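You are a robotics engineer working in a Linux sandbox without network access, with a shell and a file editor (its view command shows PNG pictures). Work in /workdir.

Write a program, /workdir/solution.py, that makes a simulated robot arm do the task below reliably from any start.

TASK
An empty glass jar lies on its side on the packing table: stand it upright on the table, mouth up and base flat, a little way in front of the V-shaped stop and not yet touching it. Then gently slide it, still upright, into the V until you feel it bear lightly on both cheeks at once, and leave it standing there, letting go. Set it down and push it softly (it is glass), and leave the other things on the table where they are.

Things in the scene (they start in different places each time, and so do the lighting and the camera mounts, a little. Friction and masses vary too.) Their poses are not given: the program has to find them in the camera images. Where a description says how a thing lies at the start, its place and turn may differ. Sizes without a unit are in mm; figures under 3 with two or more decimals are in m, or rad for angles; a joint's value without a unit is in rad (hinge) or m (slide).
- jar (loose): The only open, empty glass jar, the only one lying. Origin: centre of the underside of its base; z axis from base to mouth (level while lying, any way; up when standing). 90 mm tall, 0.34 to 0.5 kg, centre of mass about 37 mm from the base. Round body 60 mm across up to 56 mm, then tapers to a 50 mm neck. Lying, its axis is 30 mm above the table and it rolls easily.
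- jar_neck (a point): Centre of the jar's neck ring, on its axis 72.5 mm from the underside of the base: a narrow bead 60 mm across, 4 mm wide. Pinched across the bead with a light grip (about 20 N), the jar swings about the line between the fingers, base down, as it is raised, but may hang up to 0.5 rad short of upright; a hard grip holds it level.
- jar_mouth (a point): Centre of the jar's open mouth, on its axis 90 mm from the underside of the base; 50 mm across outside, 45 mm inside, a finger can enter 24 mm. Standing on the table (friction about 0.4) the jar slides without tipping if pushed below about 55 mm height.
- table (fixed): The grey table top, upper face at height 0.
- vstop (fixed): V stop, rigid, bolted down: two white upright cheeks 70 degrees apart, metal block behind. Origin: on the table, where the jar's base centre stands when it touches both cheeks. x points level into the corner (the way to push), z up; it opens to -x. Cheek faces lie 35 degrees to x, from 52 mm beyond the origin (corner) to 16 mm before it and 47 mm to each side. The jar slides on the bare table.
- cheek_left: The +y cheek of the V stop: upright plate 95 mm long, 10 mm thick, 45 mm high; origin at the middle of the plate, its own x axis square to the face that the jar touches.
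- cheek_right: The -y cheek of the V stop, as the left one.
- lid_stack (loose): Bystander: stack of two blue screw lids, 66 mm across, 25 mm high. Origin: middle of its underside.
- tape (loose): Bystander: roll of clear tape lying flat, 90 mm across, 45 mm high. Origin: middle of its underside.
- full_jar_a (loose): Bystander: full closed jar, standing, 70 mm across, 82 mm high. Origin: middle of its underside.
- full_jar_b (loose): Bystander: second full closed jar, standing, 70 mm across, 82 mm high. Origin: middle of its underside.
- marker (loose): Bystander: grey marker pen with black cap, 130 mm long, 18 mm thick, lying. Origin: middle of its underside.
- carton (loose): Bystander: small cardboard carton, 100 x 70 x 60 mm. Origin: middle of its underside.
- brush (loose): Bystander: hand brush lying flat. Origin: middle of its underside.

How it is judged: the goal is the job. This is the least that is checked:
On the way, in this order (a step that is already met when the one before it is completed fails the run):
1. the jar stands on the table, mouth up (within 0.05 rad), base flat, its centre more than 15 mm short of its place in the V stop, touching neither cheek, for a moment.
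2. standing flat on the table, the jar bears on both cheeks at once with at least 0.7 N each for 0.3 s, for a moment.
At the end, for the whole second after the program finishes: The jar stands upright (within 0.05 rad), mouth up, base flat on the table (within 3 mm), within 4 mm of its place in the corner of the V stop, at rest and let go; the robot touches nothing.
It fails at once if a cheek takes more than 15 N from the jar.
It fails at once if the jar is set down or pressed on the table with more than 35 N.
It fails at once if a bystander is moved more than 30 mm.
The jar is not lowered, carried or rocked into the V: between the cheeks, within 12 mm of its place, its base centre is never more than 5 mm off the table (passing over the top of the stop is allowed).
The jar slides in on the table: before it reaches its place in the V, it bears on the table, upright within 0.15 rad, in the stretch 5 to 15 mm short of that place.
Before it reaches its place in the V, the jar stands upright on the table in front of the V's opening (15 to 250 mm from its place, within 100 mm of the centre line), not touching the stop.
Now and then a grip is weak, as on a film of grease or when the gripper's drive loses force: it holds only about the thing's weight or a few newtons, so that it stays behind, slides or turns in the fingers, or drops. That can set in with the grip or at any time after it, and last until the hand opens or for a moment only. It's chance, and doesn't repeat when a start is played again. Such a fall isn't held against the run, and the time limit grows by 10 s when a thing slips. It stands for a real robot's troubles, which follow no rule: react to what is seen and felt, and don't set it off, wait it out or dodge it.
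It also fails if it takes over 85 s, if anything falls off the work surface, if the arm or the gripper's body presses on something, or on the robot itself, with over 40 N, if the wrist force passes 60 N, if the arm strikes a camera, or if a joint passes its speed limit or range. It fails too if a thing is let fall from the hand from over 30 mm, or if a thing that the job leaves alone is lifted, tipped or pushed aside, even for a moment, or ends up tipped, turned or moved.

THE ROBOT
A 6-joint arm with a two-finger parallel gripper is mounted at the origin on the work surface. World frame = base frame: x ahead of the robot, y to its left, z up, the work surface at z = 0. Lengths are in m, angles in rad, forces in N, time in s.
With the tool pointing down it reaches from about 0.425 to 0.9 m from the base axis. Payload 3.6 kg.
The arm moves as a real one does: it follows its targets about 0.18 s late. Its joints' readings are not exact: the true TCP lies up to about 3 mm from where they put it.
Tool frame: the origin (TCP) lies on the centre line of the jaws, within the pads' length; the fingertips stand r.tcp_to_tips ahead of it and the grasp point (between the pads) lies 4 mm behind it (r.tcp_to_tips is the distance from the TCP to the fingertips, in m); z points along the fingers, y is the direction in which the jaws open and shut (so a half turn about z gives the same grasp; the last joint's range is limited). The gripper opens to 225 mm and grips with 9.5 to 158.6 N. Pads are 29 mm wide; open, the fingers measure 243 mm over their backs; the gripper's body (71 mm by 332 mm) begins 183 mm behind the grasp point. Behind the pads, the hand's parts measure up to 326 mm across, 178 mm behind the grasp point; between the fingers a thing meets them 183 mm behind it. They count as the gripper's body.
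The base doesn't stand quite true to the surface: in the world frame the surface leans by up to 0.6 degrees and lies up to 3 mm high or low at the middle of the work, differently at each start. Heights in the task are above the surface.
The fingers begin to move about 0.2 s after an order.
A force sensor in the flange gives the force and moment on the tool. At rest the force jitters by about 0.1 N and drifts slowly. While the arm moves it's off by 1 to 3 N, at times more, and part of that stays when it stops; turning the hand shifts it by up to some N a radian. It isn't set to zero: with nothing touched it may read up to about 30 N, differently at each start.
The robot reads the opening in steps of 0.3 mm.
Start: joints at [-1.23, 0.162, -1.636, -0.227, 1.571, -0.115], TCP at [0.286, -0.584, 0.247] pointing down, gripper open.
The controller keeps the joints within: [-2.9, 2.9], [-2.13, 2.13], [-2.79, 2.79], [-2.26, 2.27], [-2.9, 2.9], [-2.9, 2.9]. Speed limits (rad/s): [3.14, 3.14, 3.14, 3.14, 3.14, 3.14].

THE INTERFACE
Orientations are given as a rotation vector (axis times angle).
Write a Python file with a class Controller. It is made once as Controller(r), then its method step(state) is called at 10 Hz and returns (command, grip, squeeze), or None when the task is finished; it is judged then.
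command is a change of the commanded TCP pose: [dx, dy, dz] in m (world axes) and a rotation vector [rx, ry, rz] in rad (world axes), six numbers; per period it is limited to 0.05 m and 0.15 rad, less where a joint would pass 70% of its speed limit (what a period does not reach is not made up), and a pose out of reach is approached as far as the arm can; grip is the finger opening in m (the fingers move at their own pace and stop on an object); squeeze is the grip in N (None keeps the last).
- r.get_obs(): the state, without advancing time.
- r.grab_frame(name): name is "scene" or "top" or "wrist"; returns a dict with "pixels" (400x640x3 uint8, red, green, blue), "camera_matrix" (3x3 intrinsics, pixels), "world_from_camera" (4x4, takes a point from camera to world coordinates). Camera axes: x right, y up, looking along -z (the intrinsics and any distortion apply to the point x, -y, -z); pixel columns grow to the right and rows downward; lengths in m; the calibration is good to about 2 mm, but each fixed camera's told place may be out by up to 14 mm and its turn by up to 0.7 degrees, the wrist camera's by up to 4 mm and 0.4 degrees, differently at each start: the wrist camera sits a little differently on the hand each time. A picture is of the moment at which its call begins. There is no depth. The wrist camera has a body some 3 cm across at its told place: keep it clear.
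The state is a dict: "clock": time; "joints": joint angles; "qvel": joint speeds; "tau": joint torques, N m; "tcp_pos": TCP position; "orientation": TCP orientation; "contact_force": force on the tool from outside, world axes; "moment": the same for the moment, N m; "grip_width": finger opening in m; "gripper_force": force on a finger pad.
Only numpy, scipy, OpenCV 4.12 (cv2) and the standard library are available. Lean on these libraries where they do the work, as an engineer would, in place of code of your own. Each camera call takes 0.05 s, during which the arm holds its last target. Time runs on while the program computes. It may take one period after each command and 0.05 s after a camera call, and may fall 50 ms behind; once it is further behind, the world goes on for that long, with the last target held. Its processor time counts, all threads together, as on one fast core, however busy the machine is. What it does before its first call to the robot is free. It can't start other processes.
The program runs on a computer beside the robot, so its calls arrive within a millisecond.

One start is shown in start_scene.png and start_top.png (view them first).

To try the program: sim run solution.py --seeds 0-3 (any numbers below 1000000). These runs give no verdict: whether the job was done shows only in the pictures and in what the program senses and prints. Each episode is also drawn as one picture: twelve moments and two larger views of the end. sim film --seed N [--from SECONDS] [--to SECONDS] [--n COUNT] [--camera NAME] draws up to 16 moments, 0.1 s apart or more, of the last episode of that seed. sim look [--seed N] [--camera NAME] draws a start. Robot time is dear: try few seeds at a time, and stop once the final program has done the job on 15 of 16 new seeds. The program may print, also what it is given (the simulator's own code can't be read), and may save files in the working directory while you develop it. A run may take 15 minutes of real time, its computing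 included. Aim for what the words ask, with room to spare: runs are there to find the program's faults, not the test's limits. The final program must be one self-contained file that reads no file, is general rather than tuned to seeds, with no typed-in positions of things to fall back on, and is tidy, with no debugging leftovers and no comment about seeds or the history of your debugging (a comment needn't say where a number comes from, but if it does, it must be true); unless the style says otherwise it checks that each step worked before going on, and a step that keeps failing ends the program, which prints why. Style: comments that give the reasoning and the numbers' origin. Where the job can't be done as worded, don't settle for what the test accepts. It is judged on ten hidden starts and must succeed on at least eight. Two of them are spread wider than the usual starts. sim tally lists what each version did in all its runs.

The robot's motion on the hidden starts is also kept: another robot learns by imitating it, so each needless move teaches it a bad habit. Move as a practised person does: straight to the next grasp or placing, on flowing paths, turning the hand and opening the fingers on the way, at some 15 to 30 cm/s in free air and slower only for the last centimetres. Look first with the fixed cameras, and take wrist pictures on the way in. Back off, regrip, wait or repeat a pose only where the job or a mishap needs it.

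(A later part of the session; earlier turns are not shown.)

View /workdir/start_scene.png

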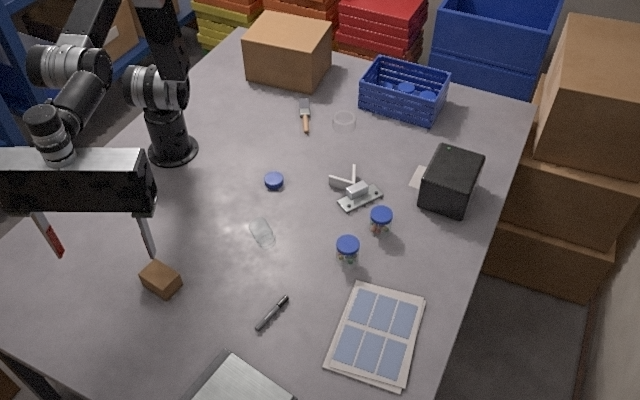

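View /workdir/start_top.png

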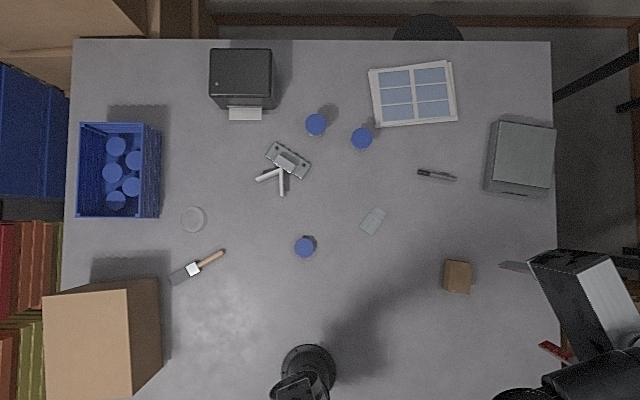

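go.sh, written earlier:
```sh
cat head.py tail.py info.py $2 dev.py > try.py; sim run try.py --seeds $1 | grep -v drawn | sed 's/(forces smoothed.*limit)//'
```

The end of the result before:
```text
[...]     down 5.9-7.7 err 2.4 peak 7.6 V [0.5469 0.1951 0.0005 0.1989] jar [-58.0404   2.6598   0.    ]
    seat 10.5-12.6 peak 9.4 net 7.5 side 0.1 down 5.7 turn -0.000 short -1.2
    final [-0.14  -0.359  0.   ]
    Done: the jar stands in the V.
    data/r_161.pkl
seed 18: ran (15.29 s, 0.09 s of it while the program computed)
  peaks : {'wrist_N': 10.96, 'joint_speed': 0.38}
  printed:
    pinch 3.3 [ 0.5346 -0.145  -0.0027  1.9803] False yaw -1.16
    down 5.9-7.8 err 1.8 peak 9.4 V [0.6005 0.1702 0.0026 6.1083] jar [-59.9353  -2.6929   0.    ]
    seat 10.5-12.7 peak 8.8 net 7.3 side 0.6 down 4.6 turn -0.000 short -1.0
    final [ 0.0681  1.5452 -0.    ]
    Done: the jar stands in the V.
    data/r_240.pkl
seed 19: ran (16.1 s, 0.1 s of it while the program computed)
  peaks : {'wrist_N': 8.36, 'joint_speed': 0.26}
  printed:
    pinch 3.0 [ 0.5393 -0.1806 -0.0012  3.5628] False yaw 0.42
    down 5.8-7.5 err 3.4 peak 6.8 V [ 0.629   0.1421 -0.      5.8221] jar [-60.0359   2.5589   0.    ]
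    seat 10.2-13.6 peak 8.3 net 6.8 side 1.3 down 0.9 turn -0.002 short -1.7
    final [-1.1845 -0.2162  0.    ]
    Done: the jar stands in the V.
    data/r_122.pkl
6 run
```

```bash
cd /workdir; ls; wc head.py tail.py; cat head.py
```

```bash
cd /workdir; sed -n 1,420p tail.py
```

```bash
cd /workdir; sed -n '421,$p' tail.py; cat go.sh
```

```text
c.py
cal.py
coarse.py
data
dev.py
ex1.py
ex1b.py
go.sh
grab.py
head.py
i1.py
info.py
inj.py
m.py
pics
rel.py
s.py
start_scene.png
start_top.png
t1.py
t10.py
t11.py
t12.py
t2.py
t3.py
t4.py
t5.py
t6.py
t7.py
t8.py
t9.py
tail.py
tail0.py
try.py
v.py
vis.py
w.py
z.py
  356  2185 16153 head.py
  624  4101 31921 tail.py
  980  6286 48074 total
import cv2
import numpy as np
from scipy.spatial.transform import Rotation

cv2.setNumThreads(1)  # processor time counts for all threads together

# Sizes in m, from the task description.
JAR_R, JAR_H, NECK_R, BEAD_AT = 0.030, 0.090, 0.025, 0.0725
CHEEK_H, CHEEK_T, HALF_V = 0.045, 0.010, np.radians(35)
CORNER = JAR_R / np.sin(HALF_V)               # V origin to the inner corner
CHEEK_L = 0.0828   # inner corner to a cheek's free end
PAD_HALF, FINGER_T = 0.0145, 0.009
UP = np.array([0.0, 0.0, 1.0])


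# ---------------------------------------------------------------- geometry
# A pose is (x, y, z, yaw): everything here stands or lies on a level table.

def wrap(angle):
    return (angle + np.pi) % (2 * np.pi) - np.pi


def heading(yaw):
    return np.array([np.cos(yaw), np.sin(yaw), 0.0])


def rot_z(yaw):
    c, s = np.cos(yaw), np.sin(yaw)
    return np.array([[c, -s, 0], [s, c, 0], [0, 0, 1.0]])


def place(pose, points):
    return np.asarray(points) @ rot_z(pose[3]).T + pose[:3]


def matrix(rotation, position):
    m = np.eye(4)
    m[:3, :3], m[:3, 3] = rotation, position
    return m


def project(frame, points):
    """Pixel coordinates of points; the camera looks along its -z, y up."""
    t, k = frame["world_from_camera"], frame["camera_matrix"]
    c = (points - t[:3, 3]) @ t[:3, :3]
    return np.stack([k[0, 2] - k[0, 0] * c[..., 0] / c[..., 2],
                     k[1, 2] + k[1, 1] * c[..., 1] / c[..., 2]], -1)


def sample(image, uv):
    return cv2.remap(image, uv.astype(np.float32), None, cv2.INTER_LINEAR,
                     borderMode=cv2.BORDER_REPLICATE)


# ---------------------------------------------------------------- outlines
# An outline function takes the camera's place in the thing's own frame and gives
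# rows of (point, direction along the edge, direction out of the thing).

def straight_edge(a, b, outward, count):
    a, b = np.asarray(a, float), np.asarray(b, float)
    points = a + np.outer((np.arange(count) + 0.5) / count, b - a)
    return np.stack([points, np.tile((b - a) / np.linalg.norm(b - a), (count, 1)),
                     np.tile(outward, (count, 1))], 1)


def lying_jar(eye):
    """Flanks, rims and bead; neck and bead tell the mouth from the base. The origin is
    on the table under the jar's middle, x towards the mouth."""
    base, axis = np.array([-JAR_H / 2, 0, JAR_R]), heading(0)
    along = (eye - base) @ axis
    towards = eye - base - along * axis
    graze = np.arccos(min(JAR_R / np.linalg.norm(towards), 1.0))
    towards /= np.linalg.norm(towards)

    def radial(a):
        return (np.multiply.outer(np.cos(a), towards)
                + np.multiply.outer(np.sin(a), np.cross(axis, towards)))

    def arc(height, radius, angles, sign):
        return np.stack([base + height * axis + radius * radial(angles),
                         radial(angles + np.pi / 2), sign * axis + 0.3 * radial(angles)], 1)

    near = np.linspace(-graze, graze, 16)[2:-2]
    far = np.linspace(graze, 2 * np.pi - graze, 16)[2:-2]
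    parts = [arc(0, JAR_R, far if along < 0 else near, -1),
             arc(JAR_H, NECK_R, far if along > JAR_H else near, 1),
             arc(BEAD_AT, JAR_R, near, 1)]
    for n in (radial(graze), radial(-graze)):
        for h0, r0, h1, r1, count in ((0.004, JAR_R, 0.056, JAR_R, 13),    # body
                                      (0.056, JAR_R, 0.067, NECK_R, 3),    # shoulder
                                      (0.077, NECK_R, 0.089, NECK_R, 4)):  # neck
            parts.append(straight_edge(base + h0 * axis + r0 * n,
                                       base + h1 * axis + r1 * n, n, count))
    return np.concatenate(parts)


def standing_jar(eye):
    """From above the jar shows rings. Radii not in the task's text are read off
    wrist pictures."""
    parts = []
    for height, radius, middle, span, count in (
            (JAR_H, NECK_R, 0, 2.9, 16), (JAR_H, 0.0225, 0, 2.9, 16),  # edges of the mouth
            (BEAD_AT, JAR_R, 0, 2.9, 16),                              # bead
            (0.002, 0.029, 0, 1.2, 20),                                # near side of the base
            (0.004, 0.0255, np.pi, 0.8, 14)):                          # floor, through the mouth
        a = np.arctan2(eye[1], eye[0]) + middle + np.linspace(-span, span, count)
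        radial = np.stack([np.cos(a), np.sin(a), 0 * a], 1)
        parts.append(np.stack([height * UP + radius * radial, np.cross(UP, radial), radial], 1))
    return np.concatenate(parts)


def cheek_tops(_eye):
    parts, corner = [], np.array([CORNER, 0, CHEEK_H])
    for side in (1, -1):
        t = np.array([-np.cos(HALF_V), side * np.sin(HALF_V), 0])
        n = np.array([np.sin(HALF_V), side * np.cos(HALF_V), 0])
        end, back = corner + CHEEK_L * t, CHEEK_T * n
        parts += [straight_edge(corner + 0.004 * t, end - 0.002 * t, -n, 18),
                  straight_edge(corner + back, end + back - 0.002 * t, n, 18),
                  straight_edge(end + 0.2 * back, end + 0.8 * back, t, 5)]
    return np.concatenate(parts)


def pad_outline(width, tips):
    """The red pads in the tool frame. The red, as it shows on average over many
    starts, is 28 mm wide and ends 4 mm short of the fingertips."""
    parts, x, z0, z1 = [], 0.014, tips - 0.004, -0.085
    for y in (width / 2, -width / 2):
        parts += [straight_edge([-x, y, z0], [x, y, z0], UP, 10)[1:-1],
                  straight_edge([-x, y, z0], [-x, y, z1], [-1, 0, 0], 14)[1:-1],
                  straight_edge([x, y, z0], [x, y, z1], [1, 0, 0], 14)[1:-1]]
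    return lambda _eye: np.concatenate(parts)


# ---------------------------------------------------------------- edge measures
# Each gives a function (pixels, unit normals) -> edge strength in -1..1. Logs make
# it blind to the lighting's level; tanh keeps one hard edge from outvoting the rest.

def brighter_inside(image, contrast):
    image = cv2.GaussianBlur(image, (0, 0), 0.7)
    return lambda uv, n: np.tanh((sample(image, uv - n) - sample(image, uv + n)) / contrast)


def white_edges(pixels):
    return brighter_inside(np.log(cv2.cvtColor(pixels, cv2.COLOR_RGB2GRAY) + np.float32(8)), 0.4)


def red_edges(pixels):
    r, g, b = cv2.split(pixels.astype(np.float32))
    return brighter_inside((r - 2 * g + b) / (r + g + b + 30), 0.2)  # zero on brown card


def glass_edges(pixels):
    """Glass shows as a step of a few percent or as a dark rim, in brightness or in
    green tint, so only the gradient's direction is used (a structure tensor)."""
    mix = np.float32([[0.33, 0.34, 0.33], [-2, 2, 0]])
    image = cv2.GaussianBlur(cv2.transform(np.log(pixels + np.float32(8)), mix), (0, 0), 0.7)
    gx, gy = (cv2.Sobel(image, -1, dx, 1 - dx, scale=0.25) for dx in (1, 0))
    tensor = cv2.merge([m[..., 0] + m[..., 1] for m in (gx * gx, gx * gy, gy * gy)])
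    tensor = cv2.GaussianBlur(tensor, (0, 0), 0.7)

    def strength(uv, n):
        xx, xy, yy = cv2.split(sample(tensor, uv))
        across = xx * n[..., 0] ** 2 + 2 * xy * n[..., 0] * n[..., 1] + yy * n[..., 1] ** 2
        excess = np.sqrt(np.abs(across)) - np.sqrt(np.abs(xx + yy - across))
        return np.tanh(excess / 0.025)
    return strength


def crop(frame, point, radius):
    """The part of a frame around a point (saves computing time); None if out of view."""
    uv = project(frame, point)
    size = np.array(frame["pixels"].shape[1::-1])
    if (uv < 0).any() or (uv >= size).any():
        return None
    lo = np.maximum(uv - radius, 0).astype(int)
    window = np.s_[lo[1]:int(uv[1] + radius), lo[0]:int(uv[0] + radius)]
    k = frame["camera_matrix"].copy()
    k[:2, 2] -= lo
    return dict(frame, camera_matrix=k,
                **{key: frame[key][window] for key in ("pixels", "hidden") if key in frame})


def fit_outline(frame, edges, outline, pose, spread, reach=0):
    """Lay an outline on the picture's edges; gives the pose and a score up to 1.

    First the best shift within `reach` pixels is found, then each point seeks its
    edge in a narrowing window, and a robust least-squares step moves the pose.
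    `spread` is how far each part of the pose may plausibly be out.
    """
    pose, spread = np.array(pose, float), np.array(spread, float)

    def contour():
        rows = outline((frame["world_from_camera"][:3, 3] - pose[:3]) @ rot_z(pose[3]))
        points = rows[:, 0]
        uv, ahead, outside = (project(frame, place(pose, points + 1e-4 * d))
                              for d in (0, rows[:, 1], rows[:, 2]))
        t = (ahead - uv) / np.linalg.norm(ahead - uv, axis=1, keepdims=True)
        n = t[:, ::-1] * [1, -1]
        n *= np.sign((n * (outside - uv)).sum(1))[:, None]
        jacobian = np.stack([(project(frame, place(pose + d, points)) - uv) / 1e-4
                             for d in 1e-4 * np.eye(4)], -1)
        return uv[:, None], n[:, None], t[:, None], jacobian

    def seen(uv):
        return 1 - sample(frame["hidden"], uv) if "hidden" in frame else np.ones(uv.shape[:2])

    if reach:
        uv, n, _, jacobian = contour()
        steps = np.arange(-reach, reach + 1, 2.0)
        shifts = np.stack(np.meshgrid(steps, steps), -1).reshape(-1, 2)
        votes = (edges(uv + shifts, n) * seen(uv + shifts)).mean(0)
        pose[:2] += np.linalg.solve(jacobian.mean(0)[:, :2], shifts[votes.argmax()])
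    prior = pose.copy()
    for window in (4, 3, 2, 1.5):
        uv, n, t, jacobian = contour()
        offsets = np.arange(-window, window + 0.01, 0.25)
        probes = uv + offsets[:, None] * n
        strength = np.mean([edges(probes + k * t, n) for k in (-1, 0, 1)], 0)
        gap = offsets[(np.arctanh(0.999 * strength) * (1 - 0.3 * (offsets / window) ** 2)).argmax(1)]
        trust = strength.max(1).clip(0, 0.7) ** 2 * seen(probes).min(1)
        a = np.einsum("ni,nij->nj", n[:, 0], jacobian) * spread
        x = np.zeros(4)
        for _ in range(4):
            w = trust / (1 + (3 * (gap - a @ x) / window) ** 2)
            x = np.linalg.solve(a.T @ (a * w[:, None]) + np.eye(4),
                                a.T @ (w * gap) + (prior - pose) / spread)
        pose += x * spread
    uv, n, _, _ = contour()
    visible = seen(uv)
    # An outline that is more than 30 % hidden cannot earn the full score.
    return pose, float((edges(uv, n) * visible).sum() / max(visible.sum(), 0.7 * len(uv)))


# ---------------------------------------------------------------- search in plan view

CELL = 0.005
GRID = np.stack(np.meshgrid(np.arange(0.15, 0.95, CELL), np.arange(-0.6, 0.6, CELL),
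                            indexing="ij"), -1)
# The arm reaches 0.425 to 0.9 m; a thing's middle may lie some 5 cm beyond that.
IN_REACH = np.abs(np.linalg.norm(GRID, axis=2) - 0.66) < 0.29
STENCIL = 14  # cells from a stencil's middle to its side


def plan_view(frame, height):
    """The picture laid on a level plane, as log contrast against the table around."""
    uv = project(frame, np.dstack([GRID, np.full(GRID.shape[:2], height)]))
    view = sample(cv2.GaussianBlur(frame["pixels"], (0, 0), 0.7), uv)
    # A median over 135 mm takes out the things and keeps the broad shadows.
    table = np.log(cv2.GaussianBlur(np.float32(cv2.medianBlur(view, 27)), (0, 0), 1.5) + 8)
    contrast = np.log(view + np.float32(8)) - table
    # Boxes and crates are too big for that, but are not of the table's grey.
    off_grey = table - np.log(np.median(frame["pixels"][::8, ::8], axis=(0, 1)) + 8)
    contrast[(colourfulness(off_grey) > 0.2) | (off_grey[..., 1] < -0.8)] = -1
    return contrast


def colourfulness(logs):
    r, g, b = np.moveaxis(logs, 2, 0)
    return np.maximum(np.maximum(r, g), b) - np.minimum(np.minimum(r, g), b)


def opaque(view):
    """Cells that differ from the table by more than glass does."""
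    return (np.abs(view[..., 1]) > 0.3) | (colourfulness(view) > 0.15)


def stencils(inside, yaws):
    """Zero-mean templates of a shape with a 15 mm surround, one for each yaw."""
    size = 2 * STENCIL + 1
    fine = ((np.arange(4 * size) + 0.5) / 4 - size / 2) * CELL
    x, y = np.meshgrid(fine, fine, indexing="ij")
    bank = []
    for yaw in yaws:
        c, s = np.cos(yaw), np.sin(yaw)
        shape = cv2.resize(np.float32(inside(c * x + s * y, c * y - s * x)), (size, size),
                           interpolation=cv2.INTER_AREA)
        area = cv2.dilate(np.uint8(shape > 0.3),
                          cv2.getStructuringElement(cv2.MORPH_ELLIPSE, (7, 7))) > 0
        kernel = (shape - shape[area].mean()) * area
        bank.append((yaw, kernel / np.linalg.norm(kernel), area))
    return bank


def inside_cheeks(x, y):
    t = (CORNER - x) * np.cos(HALF_V) + np.abs(y) * np.sin(HALF_V)
    n = (x - CORNER) * np.sin(HALF_V) + np.abs(y) * np.cos(HALF_V)
    return (n > 0) & (n < CHEEK_T) & (t < CHEEK_L)


V_STENCILS = stencils(inside_cheeks, np.radians(np.arange(0, 360, 10)))
JAR_STENCILS = stencils(lambda x, y: (np.abs(x) < JAR_H / 2) & (np.abs(y) < JAR_R - 0.002),
                        np.radians(np.arange(0, 180, 15)))


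def best_matches(image, bank, allowed, noise, count):
    """The `count` best (correlation, pose) among the ten strongest responses."""
    responses = np.array([cv2.filter2D(image, -1, kernel) for _, kernel, _ in bank])
    best, padded, found = responses.max(0) * allowed, np.pad(image, STENCIL), []
    for _ in range(10):
        i, j = np.unravel_index(best.argmax(), best.shape)
        yaw, _, area = bank[responses[:, i, j].argmax()]
        patch = padded[i:i + len(area), j:j + len(area)][area]
        found.append((best[i, j] / np.sqrt(patch.size * (patch.var() + noise ** 2)),
                      np.r_[GRID[i, j], 0, yaw]))
        cv2.circle(best, (int(j), int(i)), 9, 0, -1)
    return sorted(found, key=lambda match: -match[0])[:count]


FLAT = (0.005, 0.005, 1e-5, 0.15)  # spread of a pose whose height is taken as known
FREE = (0.01, 0.01, 0.01, 0.15)    # and of one whose height comes from its apparent size


def find_stop(frame):
    """(pose, score) of the V stop: two thin bars, bright in all three colours."""
    white = plan_view(frame, CHEEK_H).min(2).clip(-0.05, 0.5)
    edges = white_edges(frame["pixels"])
    return max((fit_outline(frame, edges, cheek_tops, pose, FLAT, 2)
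                for _, pose in best_matches(white, V_STENCILS, IN_REACH, 0.05, 3)),
               key=lambda fit: fit[1])


def fit_either_way(frame, edges, pose, spread, reach):
    """Fits of the lying jar with its mouth one way and the other, the better first."""
    return sorted((fit_outline(frame, edges, lying_jar, pose + [0, 0, 0, turn], spread, reach)
                   for turn in (0, np.pi)), key=lambda fit: -fit[1])


def glass_patches(view, allowed, count):
    """Jar-sized patches a little brighter and greener than the table."""
    solid = cv2.dilate(np.uint8(opaque(view)), np.ones((3, 3)))
    tint = (view.mean(2) + 2 * (view[..., 1] - view[..., 0])).clip(-0.05, 0.2) * (1 - solid)
    mostly_clear = cv2.blur(np.float32(solid), (21, 21)) < 0.15
    return best_matches(tint, JAR_STENCILS, allowed & mostly_clear, 0.01, count)


def stands_out(view, pose):
    """1 if a jar-sized patch is brighter than the table alike on all four sides; 0 or less
    for the rim of something long, which passes the other tests all too well."""
    u = np.linspace(-1, 1, 5)
    strips = [np.c_[0.03 * u, 0.012 * u]]
    for side in (1, -1):
        strips += [np.c_[0.03 * u, np.full(5, 0.04 * side)], np.c_[np.full(5, 0.055 * side), 0.02 * u]]
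    points = np.array(strips) @ rot_z(pose[3])[:2, :2].T + pose[:2]
    levels = sample(view, (points - GRID[0, 0])[..., ::-1] / CELL).mean((1, 2))
    steps = levels[0] - levels[1:]
    return float(np.clip(steps.min() / max(steps.mean(), 0.01), -0.5, 1))


def find_lying_jar(frame, view, allowed):
    """Candidates for the lying jar as (pose, score), the likeliest first."""
    edges, found = glass_edges(frame["pixels"]), []
    for correlation, guess in glass_patches(view, allowed, 3):
        pose, score = fit_either_way(frame, edges, guess, FLAT, 2)[0]
        found.append((pose, score + correlation + 0.3 * stands_out(view, pose)))
    return sorted(found, key=lambda fit: -fit[1])
```

```text


def find_jar_anyhow(frame, point, radius):
    """(pose, standing) of the jar within `radius` of a point, or None: after a mishap it
    may stand or lie."""
    near = IN_REACH & (np.linalg.norm(GRID - point[:2], axis=2) < radius)
    edges, found = glass_edges(frame["pixels"]), []
    guesses = [guess for _, guess in glass_patches(plan_view(frame, JAR_R), near, 3)]
    for guess in guesses + [np.r_[point[:2], 0, 0]]:
        found += [(*fit_either_way(frame, edges, guess, FLAT, 10)[0], False),
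                  (*fit_outline(frame, edges, standing_jar, guess, FLAT, 30), True)]
    pose, score, standing = max(found, key=lambda fit: fit[1])
    return (pose, standing) if score > GOOD_FIT else None


# ---------------------------------------------------------------- paths

def bezier(points, u):
    u = np.asarray(u)[..., None]
    return ((1 - u) ** 3 * points[0] + 3 * u * (1 - u) ** 2 * points[1]
            + 3 * u ** 2 * (1 - u) * points[2] + u ** 3 * points[3])


def plan_route(start, end, room):
    """The shortest gentle curve on which the jar passes everything at table height,
    as (points, True); if there is none, (the straight line, False).

    `room` gives the distance from points to the nearest thing. The jar takes 30 mm
    of it; the rest is for its swing, the map's error and the arm's lag.
    """
    u = np.linspace(0, 1, 60)
    line = end - start
    side = np.array([-line[1], line[0]])
    bows = np.linspace(-0.5, 0.5, 15)
    curves = [bezier([start, start + line / 3 + a * side, end - line / 3 + b * side, end], u)
              for a in bows for b in bows]
    curves.sort(key=lambda c: np.linalg.norm(np.diff(c, axis=0), axis=1).sum())
    innermost = min(0.425, np.linalg.norm(start), np.linalg.norm(end)) - 0.005
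    for wanted in (0.057, 0.048):
        # The two ends are where they are: the room need only grow away from them.
        from_ends = np.linalg.norm(line) * np.array([u, 1 - u])
        needed = np.minimum(wanted, (room(np.array([start, end]))[:, None] - 0.004
                                     + 0.25 * from_ends).min(0))
        for curve in curves:
            if (room(curve) >= needed).all() and np.linalg.norm(curve, axis=1).min() > innermost:
                return curve, True
    return curves[0], False


def chase(gap, velocity, speed, accel, dt):
    """The next velocity on the way across `gap`: speeds up, cruises and brakes onto the
    goal, which may move meanwhile."""
    distance = max(np.linalg.norm(gap), 1e-12)
    braking = np.sqrt(2 * accel * distance + (accel * dt / 2) ** 2) - accel * dt / 2
    change = gap / distance * min(speed, braking, distance / dt) - velocity
    return velocity + change * min(1, 1.5 * accel * dt / max(np.linalg.norm(change), 1e-12))


def nearest_half_turn(yaw, to):
    """The jaws are symmetric: `yaw` or its opposite, whichever is nearer to `to`."""
    return to + wrap(2 * (yaw - to)) / 2


def within_wrist_range(yaw, point):
    """Last joint = first joint - yaw, and the first joint is the TCP's bearing less
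    about 0.14 rad (both from joint readings). Keeps 0.4 rad of the 2.9 in hand."""
    return abs(np.arctan2(point[1], point[0]) - 0.14 - yaw) < 2.5


# ---------------------------------------------------------------- the job

PERIOD, PICTURE_TIME = 0.1, 0.05
TRAVEL = 0.28          # m/s in free air
GOOD_FIT = 0.5         # right outlines score 0.55 to 0.85 in wrist pictures
OPEN = 0.080           # 10 mm on each side of the jar
WIDE = 0.092           # takes the pushing pad off the seated jar
SHUT = 0.054           # short of the 50 mm neck: a jar that slips off the bead is not dragged
PINCH = 14.0           # N while the jar swings up, when the bead tends to wander on the pads
HANG = 9.5             # N after that, the least there is: the jar then hangs nearest to plumb
# Only the bead may touch the pads, or the jar will not swing. The body is as wide from
# 16.5 mm below the bead, so the pads sit towards the mouth and reach only a little below.
PINCH_ASIDE = 0.006    # pad's middle beyond the bead, towards the mouth
PINCH_DEPTH = 0.013    # fingertips below the jar's axis
CARRY_LOW = 0.026      # base above the table on a clear route
CARRY_HIGH = 0.105     # else it goes over the tallest bystander, 82 mm
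STANDOFF = 0.060       # set-down place to V origin: 34 mm clear of the cheeks' ends
# Pushed on its bead the jar leans over the cheeks and drops back when let go. So the hand
# leans: the rear fingertip leads and meets the body 10 mm lower than the front one,
# which has to pass over the 45 mm cheeks.
LEAN = 0.12            # rad
FRONT_TIP = 0.054      # front fingertip above the table; the rear one is then at 44 mm
FLANGE_LEVER = 0.36    # flange moment per N at the pad, measured while pushing


class Mishap(Exception):
    """A step did not work; the jar has to be found again."""


class Controller:
    """The job is one generator that yields a (dx, dy, dz, dyaw) each period. The hand
    points straight down, except that it leans a little while it pushes."""

    def __init__(self, r):
        self.r = r
        self.tips = r.tcp_to_tips
        self.state = None
        self.cmd = None               # commanded (x, y, z, yaw)
        self.velocity = np.zeros(4)
        self.dt = PERIOD              # time that the next command has to cover
        self.lean = self.lean_goal = np.zeros(3)  # rotation vectors, world axes
        self.grip, self.squeeze = OPEN, PINCH
        self.mount = np.eye(4)        # correction of the wrist camera, in the tool frame
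        self.jar, self.standing = None, False
        self.stop = None              # pose of the V stop
        self.clearance = None         # plan map of the distance to the nearest thing
        self.map_error = None         # wrist camera's view of the table less the top one's
        self.candidates = []          # where the top picture may show the jar
        self.stop_heights = []        # table height at the stop, by each wrist picture
        self.hanging = []             # vertical force readings with the jar in the air
        self.trouble = None           # where the hand was at the last mishap
        self.home = None              # the start pose, out of the top camera's way
        self.job = self.run()

    def step(self, state):
        self.state, self.dt = state, PERIOD
        move = next(self.job, None)
        if move is None:
            return None
        before = self.attitude()
        self.cmd = self.cmd + move
        self.lean = self.lean + chase(self.lean_goal - self.lean, 0, 0.3, 10, PERIOD) * PERIOD
        turn = self.attitude() * before.inv()
        return np.r_[move[:3], turn.as_rotvec()], self.grip, self.squeeze

    def attitude(self):
        """The yaw is about the hand's own axis, so that it moves the last joint alone."""
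        return Rotation.from_rotvec(self.lean) * Rotation.from_euler("z", self.cmd[3])

    def run(self):
        if not self.survey():
            return
        for _ in range(5):
            try:
                if self.jar is None:
                    yield from self.search()
                yield from self.reach()
                if not self.ready_to_slide():
                    yield from self.pinch()
                    touchdown = yield from self.carry()
                    yield from self.set_down(touchdown)
                yield from self.crouch()
                yield from self.seat(*(yield from self.slide()))
                yield from self.let_go()
                print("Done: the jar stands in the V.")
                return
            except Mishap as mishap:
                print(f"{self.state['clock']:.1f} s: {mishap}")
                yield from self.get_clear()
            if self.state["clock"] > 70:  # a further try would not fit into 85 s
                break
        print("Giving up: the steps above kept failing.")

    # ------------------------------------------------------------ moving

    def towards(self, goal, speed=TRAVEL, climb=0.16):
        """One period's move towards a goal; level, upward and turning parts each ramp."""
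        gap = goal - self.cmd
        level = min(speed, 0.048 / self.dt)  # a command is limited to 0.05 m
        for part, top, accel in ((np.s_[:2], level, 0.45), (np.s_[2:3], climb, 0.3),
                                 (np.s_[3:], min(1.2, 0.145 / self.dt), 2.5)):
            self.velocity[part] = chase(gap[part], self.velocity[part], top, accel, self.dt)
        move = self.velocity * self.dt
        move[:3] *= min(1, 0.0499 / max(np.linalg.norm(move[:3]), 1e-12))
        return move

    def at(self, goal):
        return np.abs(np.r_[goal - self.cmd, self.lean_goal - self.lean]).max() < 2e-4

    def go(self, goal, **limits):
        while not self.at(goal):
            yield self.towards(goal, **limits)

    def wait(self, periods=1):
        self.velocity[:] = 0
        for _ in range(periods):
            yield np.zeros(4)

    def hand_yaw(self, yaw, point, near):
        """The half turn of `yaw` nearest to `near` that the wrist can make at `point`."""
        yaw = nearest_half_turn(yaw, near)
        if within_wrist_range(yaw, point):
            return yaw
        return nearest_half_turn(yaw, np.arctan2(point[1], point[0]))

    # ------------------------------------------------------------ looking

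    def picture(self, camera):
        self.dt += PICTURE_TIME
        return self.r.grab_frame(camera)

    def tool_picture(self):
        """A wrist picture with the tool frame as its world, and the tool's pose."""
        state, frame = self.r.get_obs(), self.picture("wrist")
        tool = matrix(Rotation.from_rotvec(state["orientation"]).as_matrix(), state["tcp_pos"])
        camera = self.mount @ np.linalg.inv(tool) @ frame["world_from_camera"]
        return dict(frame, world_from_camera=camera), tool, state["grip_width"]

    def wrist_picture(self):
        """A calibrated wrist picture, with the hand's own parts marked as hidden."""
        frame, tool, width = self.tool_picture()
        hidden = np.zeros(frame["pixels"].shape[:2], np.uint8)
        hidden[286:] = 1  # the gripper's body fills the rows from here down
        for side in (1, -1):
            finger = np.array([[x, side * (width / 2 + y), z] for x in (-PAD_HALF, PAD_HALF)
                               for y, z in ((0, self.tips), (FINGER_T, self.tips),
                                            (0, -0.17), (0.02, -0.17))])
            hull = cv2.convexHull(project(frame, finger).round().astype(np.int32))
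            cv2.fillConvexPoly(hidden, hull, 1)
        return dict(frame, world_from_camera=tool @ frame["world_from_camera"],
                    hidden=np.float32(cv2.dilate(hidden, np.ones((3, 3)))))

    def survey(self):
        """Find jar, stop and obstacles from above, and calibrate the wrist camera."""
        top = self.picture("top")
        frame, tool, width = self.tool_picture()
        self.cmd = np.r_[tool[:3, 3], np.arctan2(tool[1, 0], tool[0, 0])]
        self.home, self.dt = self.cmd, PERIOD  # nothing was moving yet

        # The pads' true place is known, so where they show gives the camera's error.
        pads, score = fit_outline(frame, red_edges(frame["pixels"]), pad_outline(width, self.tips),
                                  np.zeros(4), (0.004, 0.004, 0.004, 0.007), 8)
        if score > 0.15:
            self.mount = np.linalg.inv(matrix(rot_z(pads[3]), pads[:3]))

        self.stop, score = find_stop(top)
        if score < GOOD_FIT:
            print("Giving up: the V stop is not to be seen.")
            return False
        view = plan_view(top, JAR_R)
        off_stop = np.linalg.norm(GRID - place(self.stop, [0.06, 0, 0])[:2], axis=2) > 0.1
        self.candidates = [pose for pose, _ in find_lying_jar(top, view, IN_REACH & off_stop)]
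        self.jar = self.candidates[0]

        # Hard shadows count as things too, which errs on the safe side.
        things = cv2.morphologyEx(np.uint8(opaque(view)), cv2.MORPH_OPEN, np.ones((2, 2)))
        cheeks = place(self.stop, cheek_tops(None)[:, 0])
        things[tuple(np.rint((cheeks[:, :2] - GRID[0, 0]) / CELL).astype(int).T)] = 1
        self.clearance = CELL * cv2.distanceTransform(1 - things, cv2.DIST_L2, 5)
        return True

    def room(self, points):
        cells = (points - self.map_error - GRID[0, 0]) / CELL
        return sample(self.clearance, cells[None, :, ::-1])[0]

    def see_stop(self, frame, reach):
        """Refine the stop's pose, its height included; True if that worked."""
        frame = crop(frame, place(self.stop, [0.02, 0, CHEEK_H]), 100 + reach)
        if frame is None:
            return False
        edges = white_edges(frame["pixels"])
        pose, score = fit_outline(frame, edges, cheek_tops, self.stop * [1, 1, 0, 1], FREE, reach)
        if score < GOOD_FIT:
            return False
        # The height comes from the cheeks' apparent length. The hand's shadow on their
        # ends can spoil that, hence the median, with the nominal 0 as one vote.
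        self.stop_heights.append(pose[2] + 0.0015)  # it looked that much lower than it felt
        pose[2] = np.clip(np.median([0] + self.stop_heights), -0.006, 0.006)
        self.stop, _ = fit_outline(frame, edges, cheek_tops, pose, FLAT, 0)
        return True

    def see_jar(self, frame, reach):
        """Refine the jar's pose; True if that worked."""
        frame = crop(frame, self.jar[:3] + JAR_R * UP, 80 + reach)
        if frame is None:
            return False
        edges = glass_edges(frame["pixels"])
        if self.standing:
            pose, score = fit_outline(frame, edges, standing_jar, self.jar, FLAT, reach)
        else:
            (pose, score), (_, other_way) = fit_either_way(frame, edges, self.jar * [1, 1, 0, 1],
                                                           FREE, reach)
            if score < other_way + 0.06:  # mouth and base not yet told apart
                return False
            # By its size the jar seems some 7 mm lower than the table feels, with much
            # scatter, so that gets little weight. The line of sight is kept.
            eye, middle = frame["world_from_camera"][:3, 3], pose[:3] + JAR_R * UP
            axis = JAR_R + np.clip(0.3 * (pose[2] + 0.007), -0.003, 0.003)
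            pose[:3] = eye + (middle - eye) * (eye[2] - axis) / (eye[2] - middle[2]) - JAR_R * UP
        if score > GOOD_FIT:
            self.jar = pose
        return score > GOOD_FIT

    def jar_in_stop_frame(self):
        return (self.jar[:3] - self.stop[:3]) @ rot_z(self.stop[3])

    def ready_to_slide(self):
        """Standing before the V, near enough to the centre line to be pushed straight in."""
        x, y, _ = self.jar_in_stop_frame()
        return self.standing and -0.1 < x < 0.005 and abs(y) < 0.008 + 0.15 * abs(x)

    # ------------------------------------------------------------ the steps

    def grasp_pose(self, near):
        """Where the hand goes for the jar as last seen."""
        if self.ready_to_slide():
            point = np.r_[self.jar[:2], self.stop[2] + BEAD_AT]
        else:
            bead = ([0, 0, BEAD_AT] if self.standing
                    else [BEAD_AT - JAR_H / 2 + PINCH_ASIDE, 0, JAR_R])
            point = place(self.jar, bead) + (self.tips - PINCH_DEPTH) * UP
        yaw = self.stop[3] + np.pi / 2 if self.standing else self.jar[3]
        return np.r_[point, self.hand_yaw(yaw, point, near)]

    def reach(self):
        """Swoop onto the jar with open fingers, refining its pose on the way in."""
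        self.grip, self.squeeze = OPEN, PINCH
        yaw = self.cmd[3]
        fixes = misses = 0
        while True:
            if self.state["gripper_force"] > 3:
                raise Mishap("a finger met something on the way down")
            goal = self.grasp_pose(yaw)
            away = np.linalg.norm(self.state["tcp_pos"][:2] - goal[:2])
            # Two pictures on the way in, and a third from straight above, where no
            # finger hides the jar. They have to agree, since the jar may be rolling.
            if (fixes < 2 and away < 0.11) or (fixes == 2 and away < 0.02):
                before = self.jar
                seen = self.see_jar(self.wrist_picture(), 8 if fixes else 30)
                agree = (np.linalg.norm(self.jar[:2] - before[:2]) < 0.004
                         and (self.standing or abs(wrap(self.jar[3] - before[3])) < 0.1))
                fixes = fixes + 1 if agree and (seen or fixes == 2) else int(seen)
                misses += fixes < 2
                if misses > 20:
                    raise Mishap("the jar is not at rest where it was expected")
                goal = self.grasp_pose(yaw)
            yaw = goal[3]
            if fixes >= 2 and self.at(goal):
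                break
            # A funnel: the fingertips stay above all bystanders (82 mm) until the jar is
            # found and the hand is over it and turned (the fingers are 50 mm off its axis).
            off = np.linalg.norm(goal[:2] - self.cmd[:2]) + 0.05 * abs(yaw - self.cmd[3])
            hover = 0.115 + 0.025 * self.standing - goal[2]
            goal[2] += (hover if fixes < 2 else min(hover, 6 * off)) + 0.3 * off
            yield self.towards(goal)
        if self.map_error is None:
            # The top camera is out by about the same all over the work area.
            error = min((self.jar[:2] - pose[:2] for pose in self.candidates), key=np.linalg.norm)
            self.map_error = error * (np.linalg.norm(error) < 0.04)
            self.stop[:2] += self.map_error
        self.velocity[:] = 0

    def holding(self):
        """The fingers read 59.3 mm on the bead, less as it nears a pad's edge, and SHUT
        once it is gone."""
        return SHUT + 0.001 < self.state["grip_width"] < 0.0625

    def pinch(self):
        self.grip = SHUT
        for _ in range(12):
            yield from self.wait()
            if self.holding() and self.state["gripper_force"] > 0.5:
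                return
        raise Mishap("the fingers did not close on the bead")

    def check_hold(self):
        if not self.holding():
            raise Mishap("the jar slipped out of the fingers")

    def set_down_pose(self, yaw, aside):
        """Hand pose with the jar standing on the V's centre line and the jaws along it."""
        yaw = nearest_half_turn(self.stop[3] + np.pi / 2, yaw)
        bead = place(self.stop, [-STANDOFF, 0, BEAD_AT])
        # After the swing the jar hangs about 3 mm lower than it was pinched (measured).
        return np.r_[bead + aside * heading(yaw) + (self.tips - PINCH_DEPTH + 0.003) * UP, yaw]

    def carry(self):
        """Raise the jar, so that it swings upright, and take it to just above its
        set-down place, looking at the stop on the way."""
        # The hand's offset from the bead, along the tool's x.
        aside = 0 if self.standing else PINCH_ASIDE * np.cos(self.jar[3] - self.cmd[3])
        upright = self.cmd[2] + (0 if self.standing else BEAD_AT - JAR_R)
        yaw = self.hand_yaw(self.stop[3] + np.pi / 2, self.stop, self.cmd[3])
        route, low = plan_route(self.cmd[:2], self.set_down_pose(yaw, aside)[:2], self.room)
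        height = upright + (CARRY_LOW if low else CARRY_HIGH)
        along = np.r_[0, np.linalg.norm(np.diff(route, axis=0), axis=1).cumsum()]

        # Straight up until the base is about to leave the table, then on along the route.
        lifted = np.r_[self.cmd[:2], height, self.cmd[3]]
        while self.cmd[2] < height - 0.02:
            self.check_hold()
            yield self.towards(lifted, climb=0.09 if self.cmd[2] < upright else 0.16)
        done, speed = np.zeros(1), np.zeros(1)
        while along[-1] - done[0] > 0.04:
            self.check_hold()
            speed = chase(along[-1] - done, speed, TRAVEL, 0.45, PERIOD)
            done += speed * PERIOD
            if self.state["tcp_pos"][2] > upright + 0.012:
                self.squeeze = HANG
            share = min(1, 1.25 * done[0] / along[-1] + 0.1)  # turned before it arrives
            move = self.towards(np.r_[self.cmd[:2], height, lifted[3] + share * (yaw - lifted[3])])
            move[:2] = [np.interp(done[0], along, route[:, k]) - self.cmd[k] for k in (0, 1)]
            self.velocity[:2] = move[:2] / PERIOD
            yield move

        fixes = misses = 0
        self.hanging, self.squeeze = [], HANG
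        while True:
            self.check_hold()
            self.hanging.append(self.state["contact_force"][2])
            goal = self.set_down_pose(yaw, aside)
            if fixes < 2 and np.linalg.norm(self.state["tcp_pos"][:2] - goal[:2]) < 0.06:
                seen = self.see_stop(self.wrist_picture(), 4 if fixes else 24)
                fixes, misses = fixes + seen, misses + (not seen)
                if misses > 12:
                    yield from self.lower_jar(upright)
                    raise Mishap("the V stop is not where it was expected")
                goal = self.set_down_pose(yaw, aside)
            if fixes == 2 and np.abs(goal - self.cmd)[[0, 1, 3]].max() < 2e-4:
                return goal[2]
            goal[2] = goal[2] + 0.018 if fixes else height
```

```text
            yield self.towards(goal, climb=0.05 if low else 0.12)

    def lower_jar(self, expected):
        """Sink until the table takes the jar's weight (3.3 N or more), and open.
        `expected` is the hand's height for that, good to about 5 mm."""
        self.velocity[:] = 0
        weight = np.median(self.hanging)
        pressed = False
        while self.cmd[2] > expected - 0.012:
            self.check_hold()
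            z = self.state["tcp_pos"][2]
            was_pressed = pressed
            pressed = z < expected + 0.016 and self.state["contact_force"][2] - weight > 3
            # While the arm is still fast the sensor errs by as much: then ask twice.
            if pressed and (was_pressed or z - self.cmd[2] < 0.004):
                break
            # Upright the arm gives only 0.02 mm a newton, hence 7 mm/s for the touch.
            sink = np.clip(0.3 * (self.cmd[2] - expected - 0.005), 0.0007, 0.012)
            yield np.array([0, 0, 0 if pressed else -sink, 0])
        self.grip = OPEN
        # Take back what the lagging arm has not yet done, so that it presses no further.
        yield np.array([0, 0, max(0, self.state["tcp_pos"][2] - self.cmd[2] - 0.001), 0])
        for _ in range(8):
            if self.state["grip_width"] > OPEN - 0.008:
                return
            yield from self.wait()

    def set_down(self, touchdown):
        yield from self.lower_jar(touchdown)
        self.jar, self.standing = np.r_[place(self.stop, [-STANDOFF, 0, 0]), 0], True
        if not (self.see_jar(self.wrist_picture(), 16) and self.ready_to_slide()):
            raise Mishap("the jar does not stand where it was set down")

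    def push_force(self):
        """The reading is the mean of both pads, and only the rear one touches."""
        return 2 * self.state["gripper_force"]

    def tip_behind(self):
        """How far the leaning hand's rear fingertip is behind the TCP."""
        return self.grip / 2 * np.cos(LEAN) - self.tips * np.sin(LEAN)

    def crouch(self):
        """Sink and lean, until the rear fingertip is just behind the jar's body."""
        ahead, left = heading(self.stop[3]), heading(self.stop[3] + np.pi / 2)
        self.lean_goal = -LEAN * left
        aside = np.clip((self.cmd[:3] - self.jar[:3]) @ left, -0.006, 0.006)  # well on the pad
        point = self.jar[:3] + aside * left + (self.tip_behind() - JAR_R - 0.006) * ahead
        height = self.stop[2] + FRONT_TIP + self.tips - OPEN / 2 * np.sin(LEAN)
        yield from self.go(np.r_[point[:2], height, self.cmd[3]], speed=0.04, climb=0.06)
        # The jar has come to rest by now. With jar and stop from one picture, the
        # camera's errors cancel in the aim.
        frame = self.wrist_picture()
        self.see_stop(frame, 0)
        self.jar[2] = self.stop[2]
        before = self.jar
        if self.see_jar(frame, 4) and np.linalg.norm(self.jar[:2] - before[:2]) < 0.003:
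            self.jar = (self.jar + before) / 2  # each is out by about a millimetre

    def slide(self):
        """Push the free-standing jar to 2.5 mm short of its place.

        A round jar travels square to a flat pad, so pad and path are aimed from the jar
        at the V's origin. Gives the direction, the hand's offset to the left of the jar,
        and the reading while it slid freely.
        """
        gap = self.stop[:2] - self.jar[:2]
        aim = np.arctan2(gap[1], gap[0]) if np.linalg.norm(gap) > 0.025 else self.stop[3]
        ahead, left = heading(aim), heading(aim + np.pi / 2)
        aside = (self.cmd[:3] - self.jar[:3]) @ left
        end = self.stop[:3] + aside * left + (self.tip_behind() - JAR_R - 0.0025) * ahead
        goal = np.r_[end[:2], self.cmd[2], nearest_half_turn(aim + np.pi / 2, self.cmd[3])]
        start, readings, blocked = self.cmd, [self.reading()], 0
        while not self.at(goal) and blocked < 3:
            if self.push_force() > 4:  # twice the table's friction: wait and feel again
                blocked += 1
                yield from self.wait()
                continue
            readings.append(self.reading())
            blocked = 0
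            to_go = np.linalg.norm(goal[:2] - self.cmd[:2])
            # Slow where the pad meets the jar, and again where the jar nears the cheeks.
            gone = np.linalg.norm(self.cmd[:2] - start[:2])
            speed = min(0.05, 0.012 + 2.5 * gone, 0.004 + 2 * to_go)
            yield self.towards(goal, speed)
        self.velocity[:] = 0
        return ahead, aside, np.median(readings[-5:], axis=0)

    def reading(self):
        """(push, side force to the V's left, upward force) on the pad, not zeroed. The
        side force is taken from the moment, which is about ten times less noisy."""
        side = self.state["moment"] @ heading(self.stop[3]) / FLANGE_LEVER
        return np.array([self.push_force(), side, self.state["contact_force"][2]])

    def seat(self, ahead, aside, sliding):
        """Creep on until the jar is felt to bear on both cheeks for half a second.

        Against one cheek alone the jar wedges, and the pad feels a side force of 0.55 of
        the net push (tan 27.5 degrees by the geometry, and so measured). Whatever the
        push exceeds that by, both cheeks share. Giving way to the side force rolls the
        jar along the cheek into the corner. That is done by turning the hand: the big
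        joints stick for some 3 mm when they reverse.
        """
        sliding[0] = np.clip(sliding[0], 1.3, 2.2)  # friction about 0.4 on 0.34 to 0.5 kg
        first_yaw, steady, firm = self.cmd[3], 0, 7.5
        gain, way, rolling = 5.5e-5, 0, False  # gain: m a period for each N of side force
        for _ in range(120):
            push = self.push_force()
            net, side, down = self.reading() - sliding
            if net < 0.3:  # no cheek yet: follow the sensor's drift
                sliding[1:] += 0.3 * np.array([side, down])
            net -= 0.4 * max(down, 0)  # the pad presses the jar down, which adds friction
            shared = net - abs(side) / 0.55
            short = (self.stop[:3] - self.state["tcp_pos"]) @ ahead + self.tip_behind() - JAR_R
            steady = steady + 1 if shared > 2.6 else 0  # over 1.1 N on each cheek
            if steady >= 4:  # the fingers take a further 0.2 s to open
                if short > 0.008:  # far more than the camera errs
                    raise Mishap("something stops the jar short of the corner")
                return
            if short < -0.008:
                raise Mishap("the jar met no cheek")
            if abs(self.cmd[3] - first_yaw) > 0.3:
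                break
            if push > 11:  # the fingers ease off sooner than the sticking arm would
                self.grip = min(self.grip + 0.0006, OPEN + 0.005)

            # At 2.5 mm/s the arm's lag adds some 6 N after the touch, well short of the
            # 15 N limit. More is asked for only by degrees, once the other cheek is felt.
            firm = min(9.5, firm + 0.25 * (shared > 0.7))
            forward = 0 if steady else np.clip(6e-5 * (firm - push), 0, 0.00025)
            turn = 0
            if shared < (1.5 if push < firm - 0.5 else 2.6) and abs(side) > 0.4:
                if way * side < -1:  # rolled past the corner: come back more gently
                    gain /= 2
                if abs(side) > 1:
                    way = np.sign(side)
                rolling = True
                roll = side * (gain + 0.05 * np.clip(short - 0.0008, 0, 0.002))
                turn = -roll / self.tip_behind()
                forward = max(0, forward - turn * aside)
            elif rolling:
                # In the corner the side force changes 15 N a mm, so the turn that the
                # lagging joint still owes is taken back.
                rolling, turn = False, -self.yaw_lag()
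            yield np.r_[forward * ahead, turn]
        raise Mishap("the jar would not bear on both cheeks")

    def yaw_lag(self):
        commanded = self.attitude() * Rotation.from_euler("x", np.pi)
        return (commanded * Rotation.from_rotvec(self.state["orientation"]).inv()).as_rotvec()[2]

    def open_and_rise(self, height):
        self.grip = WIDE
        for _ in range(8):
            yield from self.wait()
            if self.state["grip_width"] > WIDE - 0.006:
                break
        # A leaning hand also draws back a little, so the rear fingertip cannot brush the jar.
        back = self.cmd[:3] - 0.06 * np.cross(UP, self.lean)
        yield from self.go(np.r_[back[:2], max(height, self.cmd[2]), self.cmd[3]])

    def let_go(self):
        yield from self.open_and_rise(JAR_H + 0.035)
        yield from self.wait()
        frame = self.wrist_picture()
        self.see_stop(frame, 0)
        self.jar = np.r_[self.stop[:3], 0]
        if not self.see_jar(frame, 8):
            raise Mishap("the jar is not to be seen in the V")
        if np.linalg.norm(self.jar_in_stop_frame()[:2]) > 0.005:  # this view errs by up to 3 mm
            raise Mishap("the jar did not stay in the corner")

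    # ------------------------------------------------------------ recovery

    def get_clear(self):
        """Stop, open and rise to where the wrist camera has a view of the table."""
        self.jar = None
        self.trouble = self.state["tcp_pos"]
        if self.state["grip_width"] < SHUT + 0.001:  # empty: no need to wait for the fingers
            self.grip, self.velocity[:2] = OPEN, 0
            yield from self.go(np.r_[self.cmd[:2], 0.15, self.cmd[3]])
        else:
            yield from self.open_and_rise(0.15)

    def search(self):
        """Find the jar again: from here, then from higher up, then with the top camera."""
        self.lean_goal = np.zeros(3)
        # The body hides what is behind the fingers: look from 5 cm further back.
        higher = np.r_[self.trouble[:2] - 0.05 * heading(self.cmd[3])[:2], 0.25, self.cmd[3]]
        for view, radius in ((self.cmd, 0.3), (higher, 0.5)):
            yield from self.go(view)
            yield from self.wait(2)
            found = find_jar_anyhow(self.wrist_picture(), self.trouble, radius)
            if found:
                break
        if not found and self.map_error is None and len(self.candidates) > 1:
            del self.candidates[0]  # what the top camera took for the jar was something else
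            found = self.candidates[0], False
        if not found:
            yield from self.go(self.home)
            yield from self.wait(3)
            found = find_jar_anyhow(self.picture("top"), self.trouble, 1.5)
        if not found:
            raise Mishap("the jar is not to be seen")
        self.jar, self.standing = found
cat head.py tail.py info.py $2 dev.py > try.py; sim run try.py --seeds $1 | grep -v drawn | sed 's/(forces smoothed.*limit)//'
```

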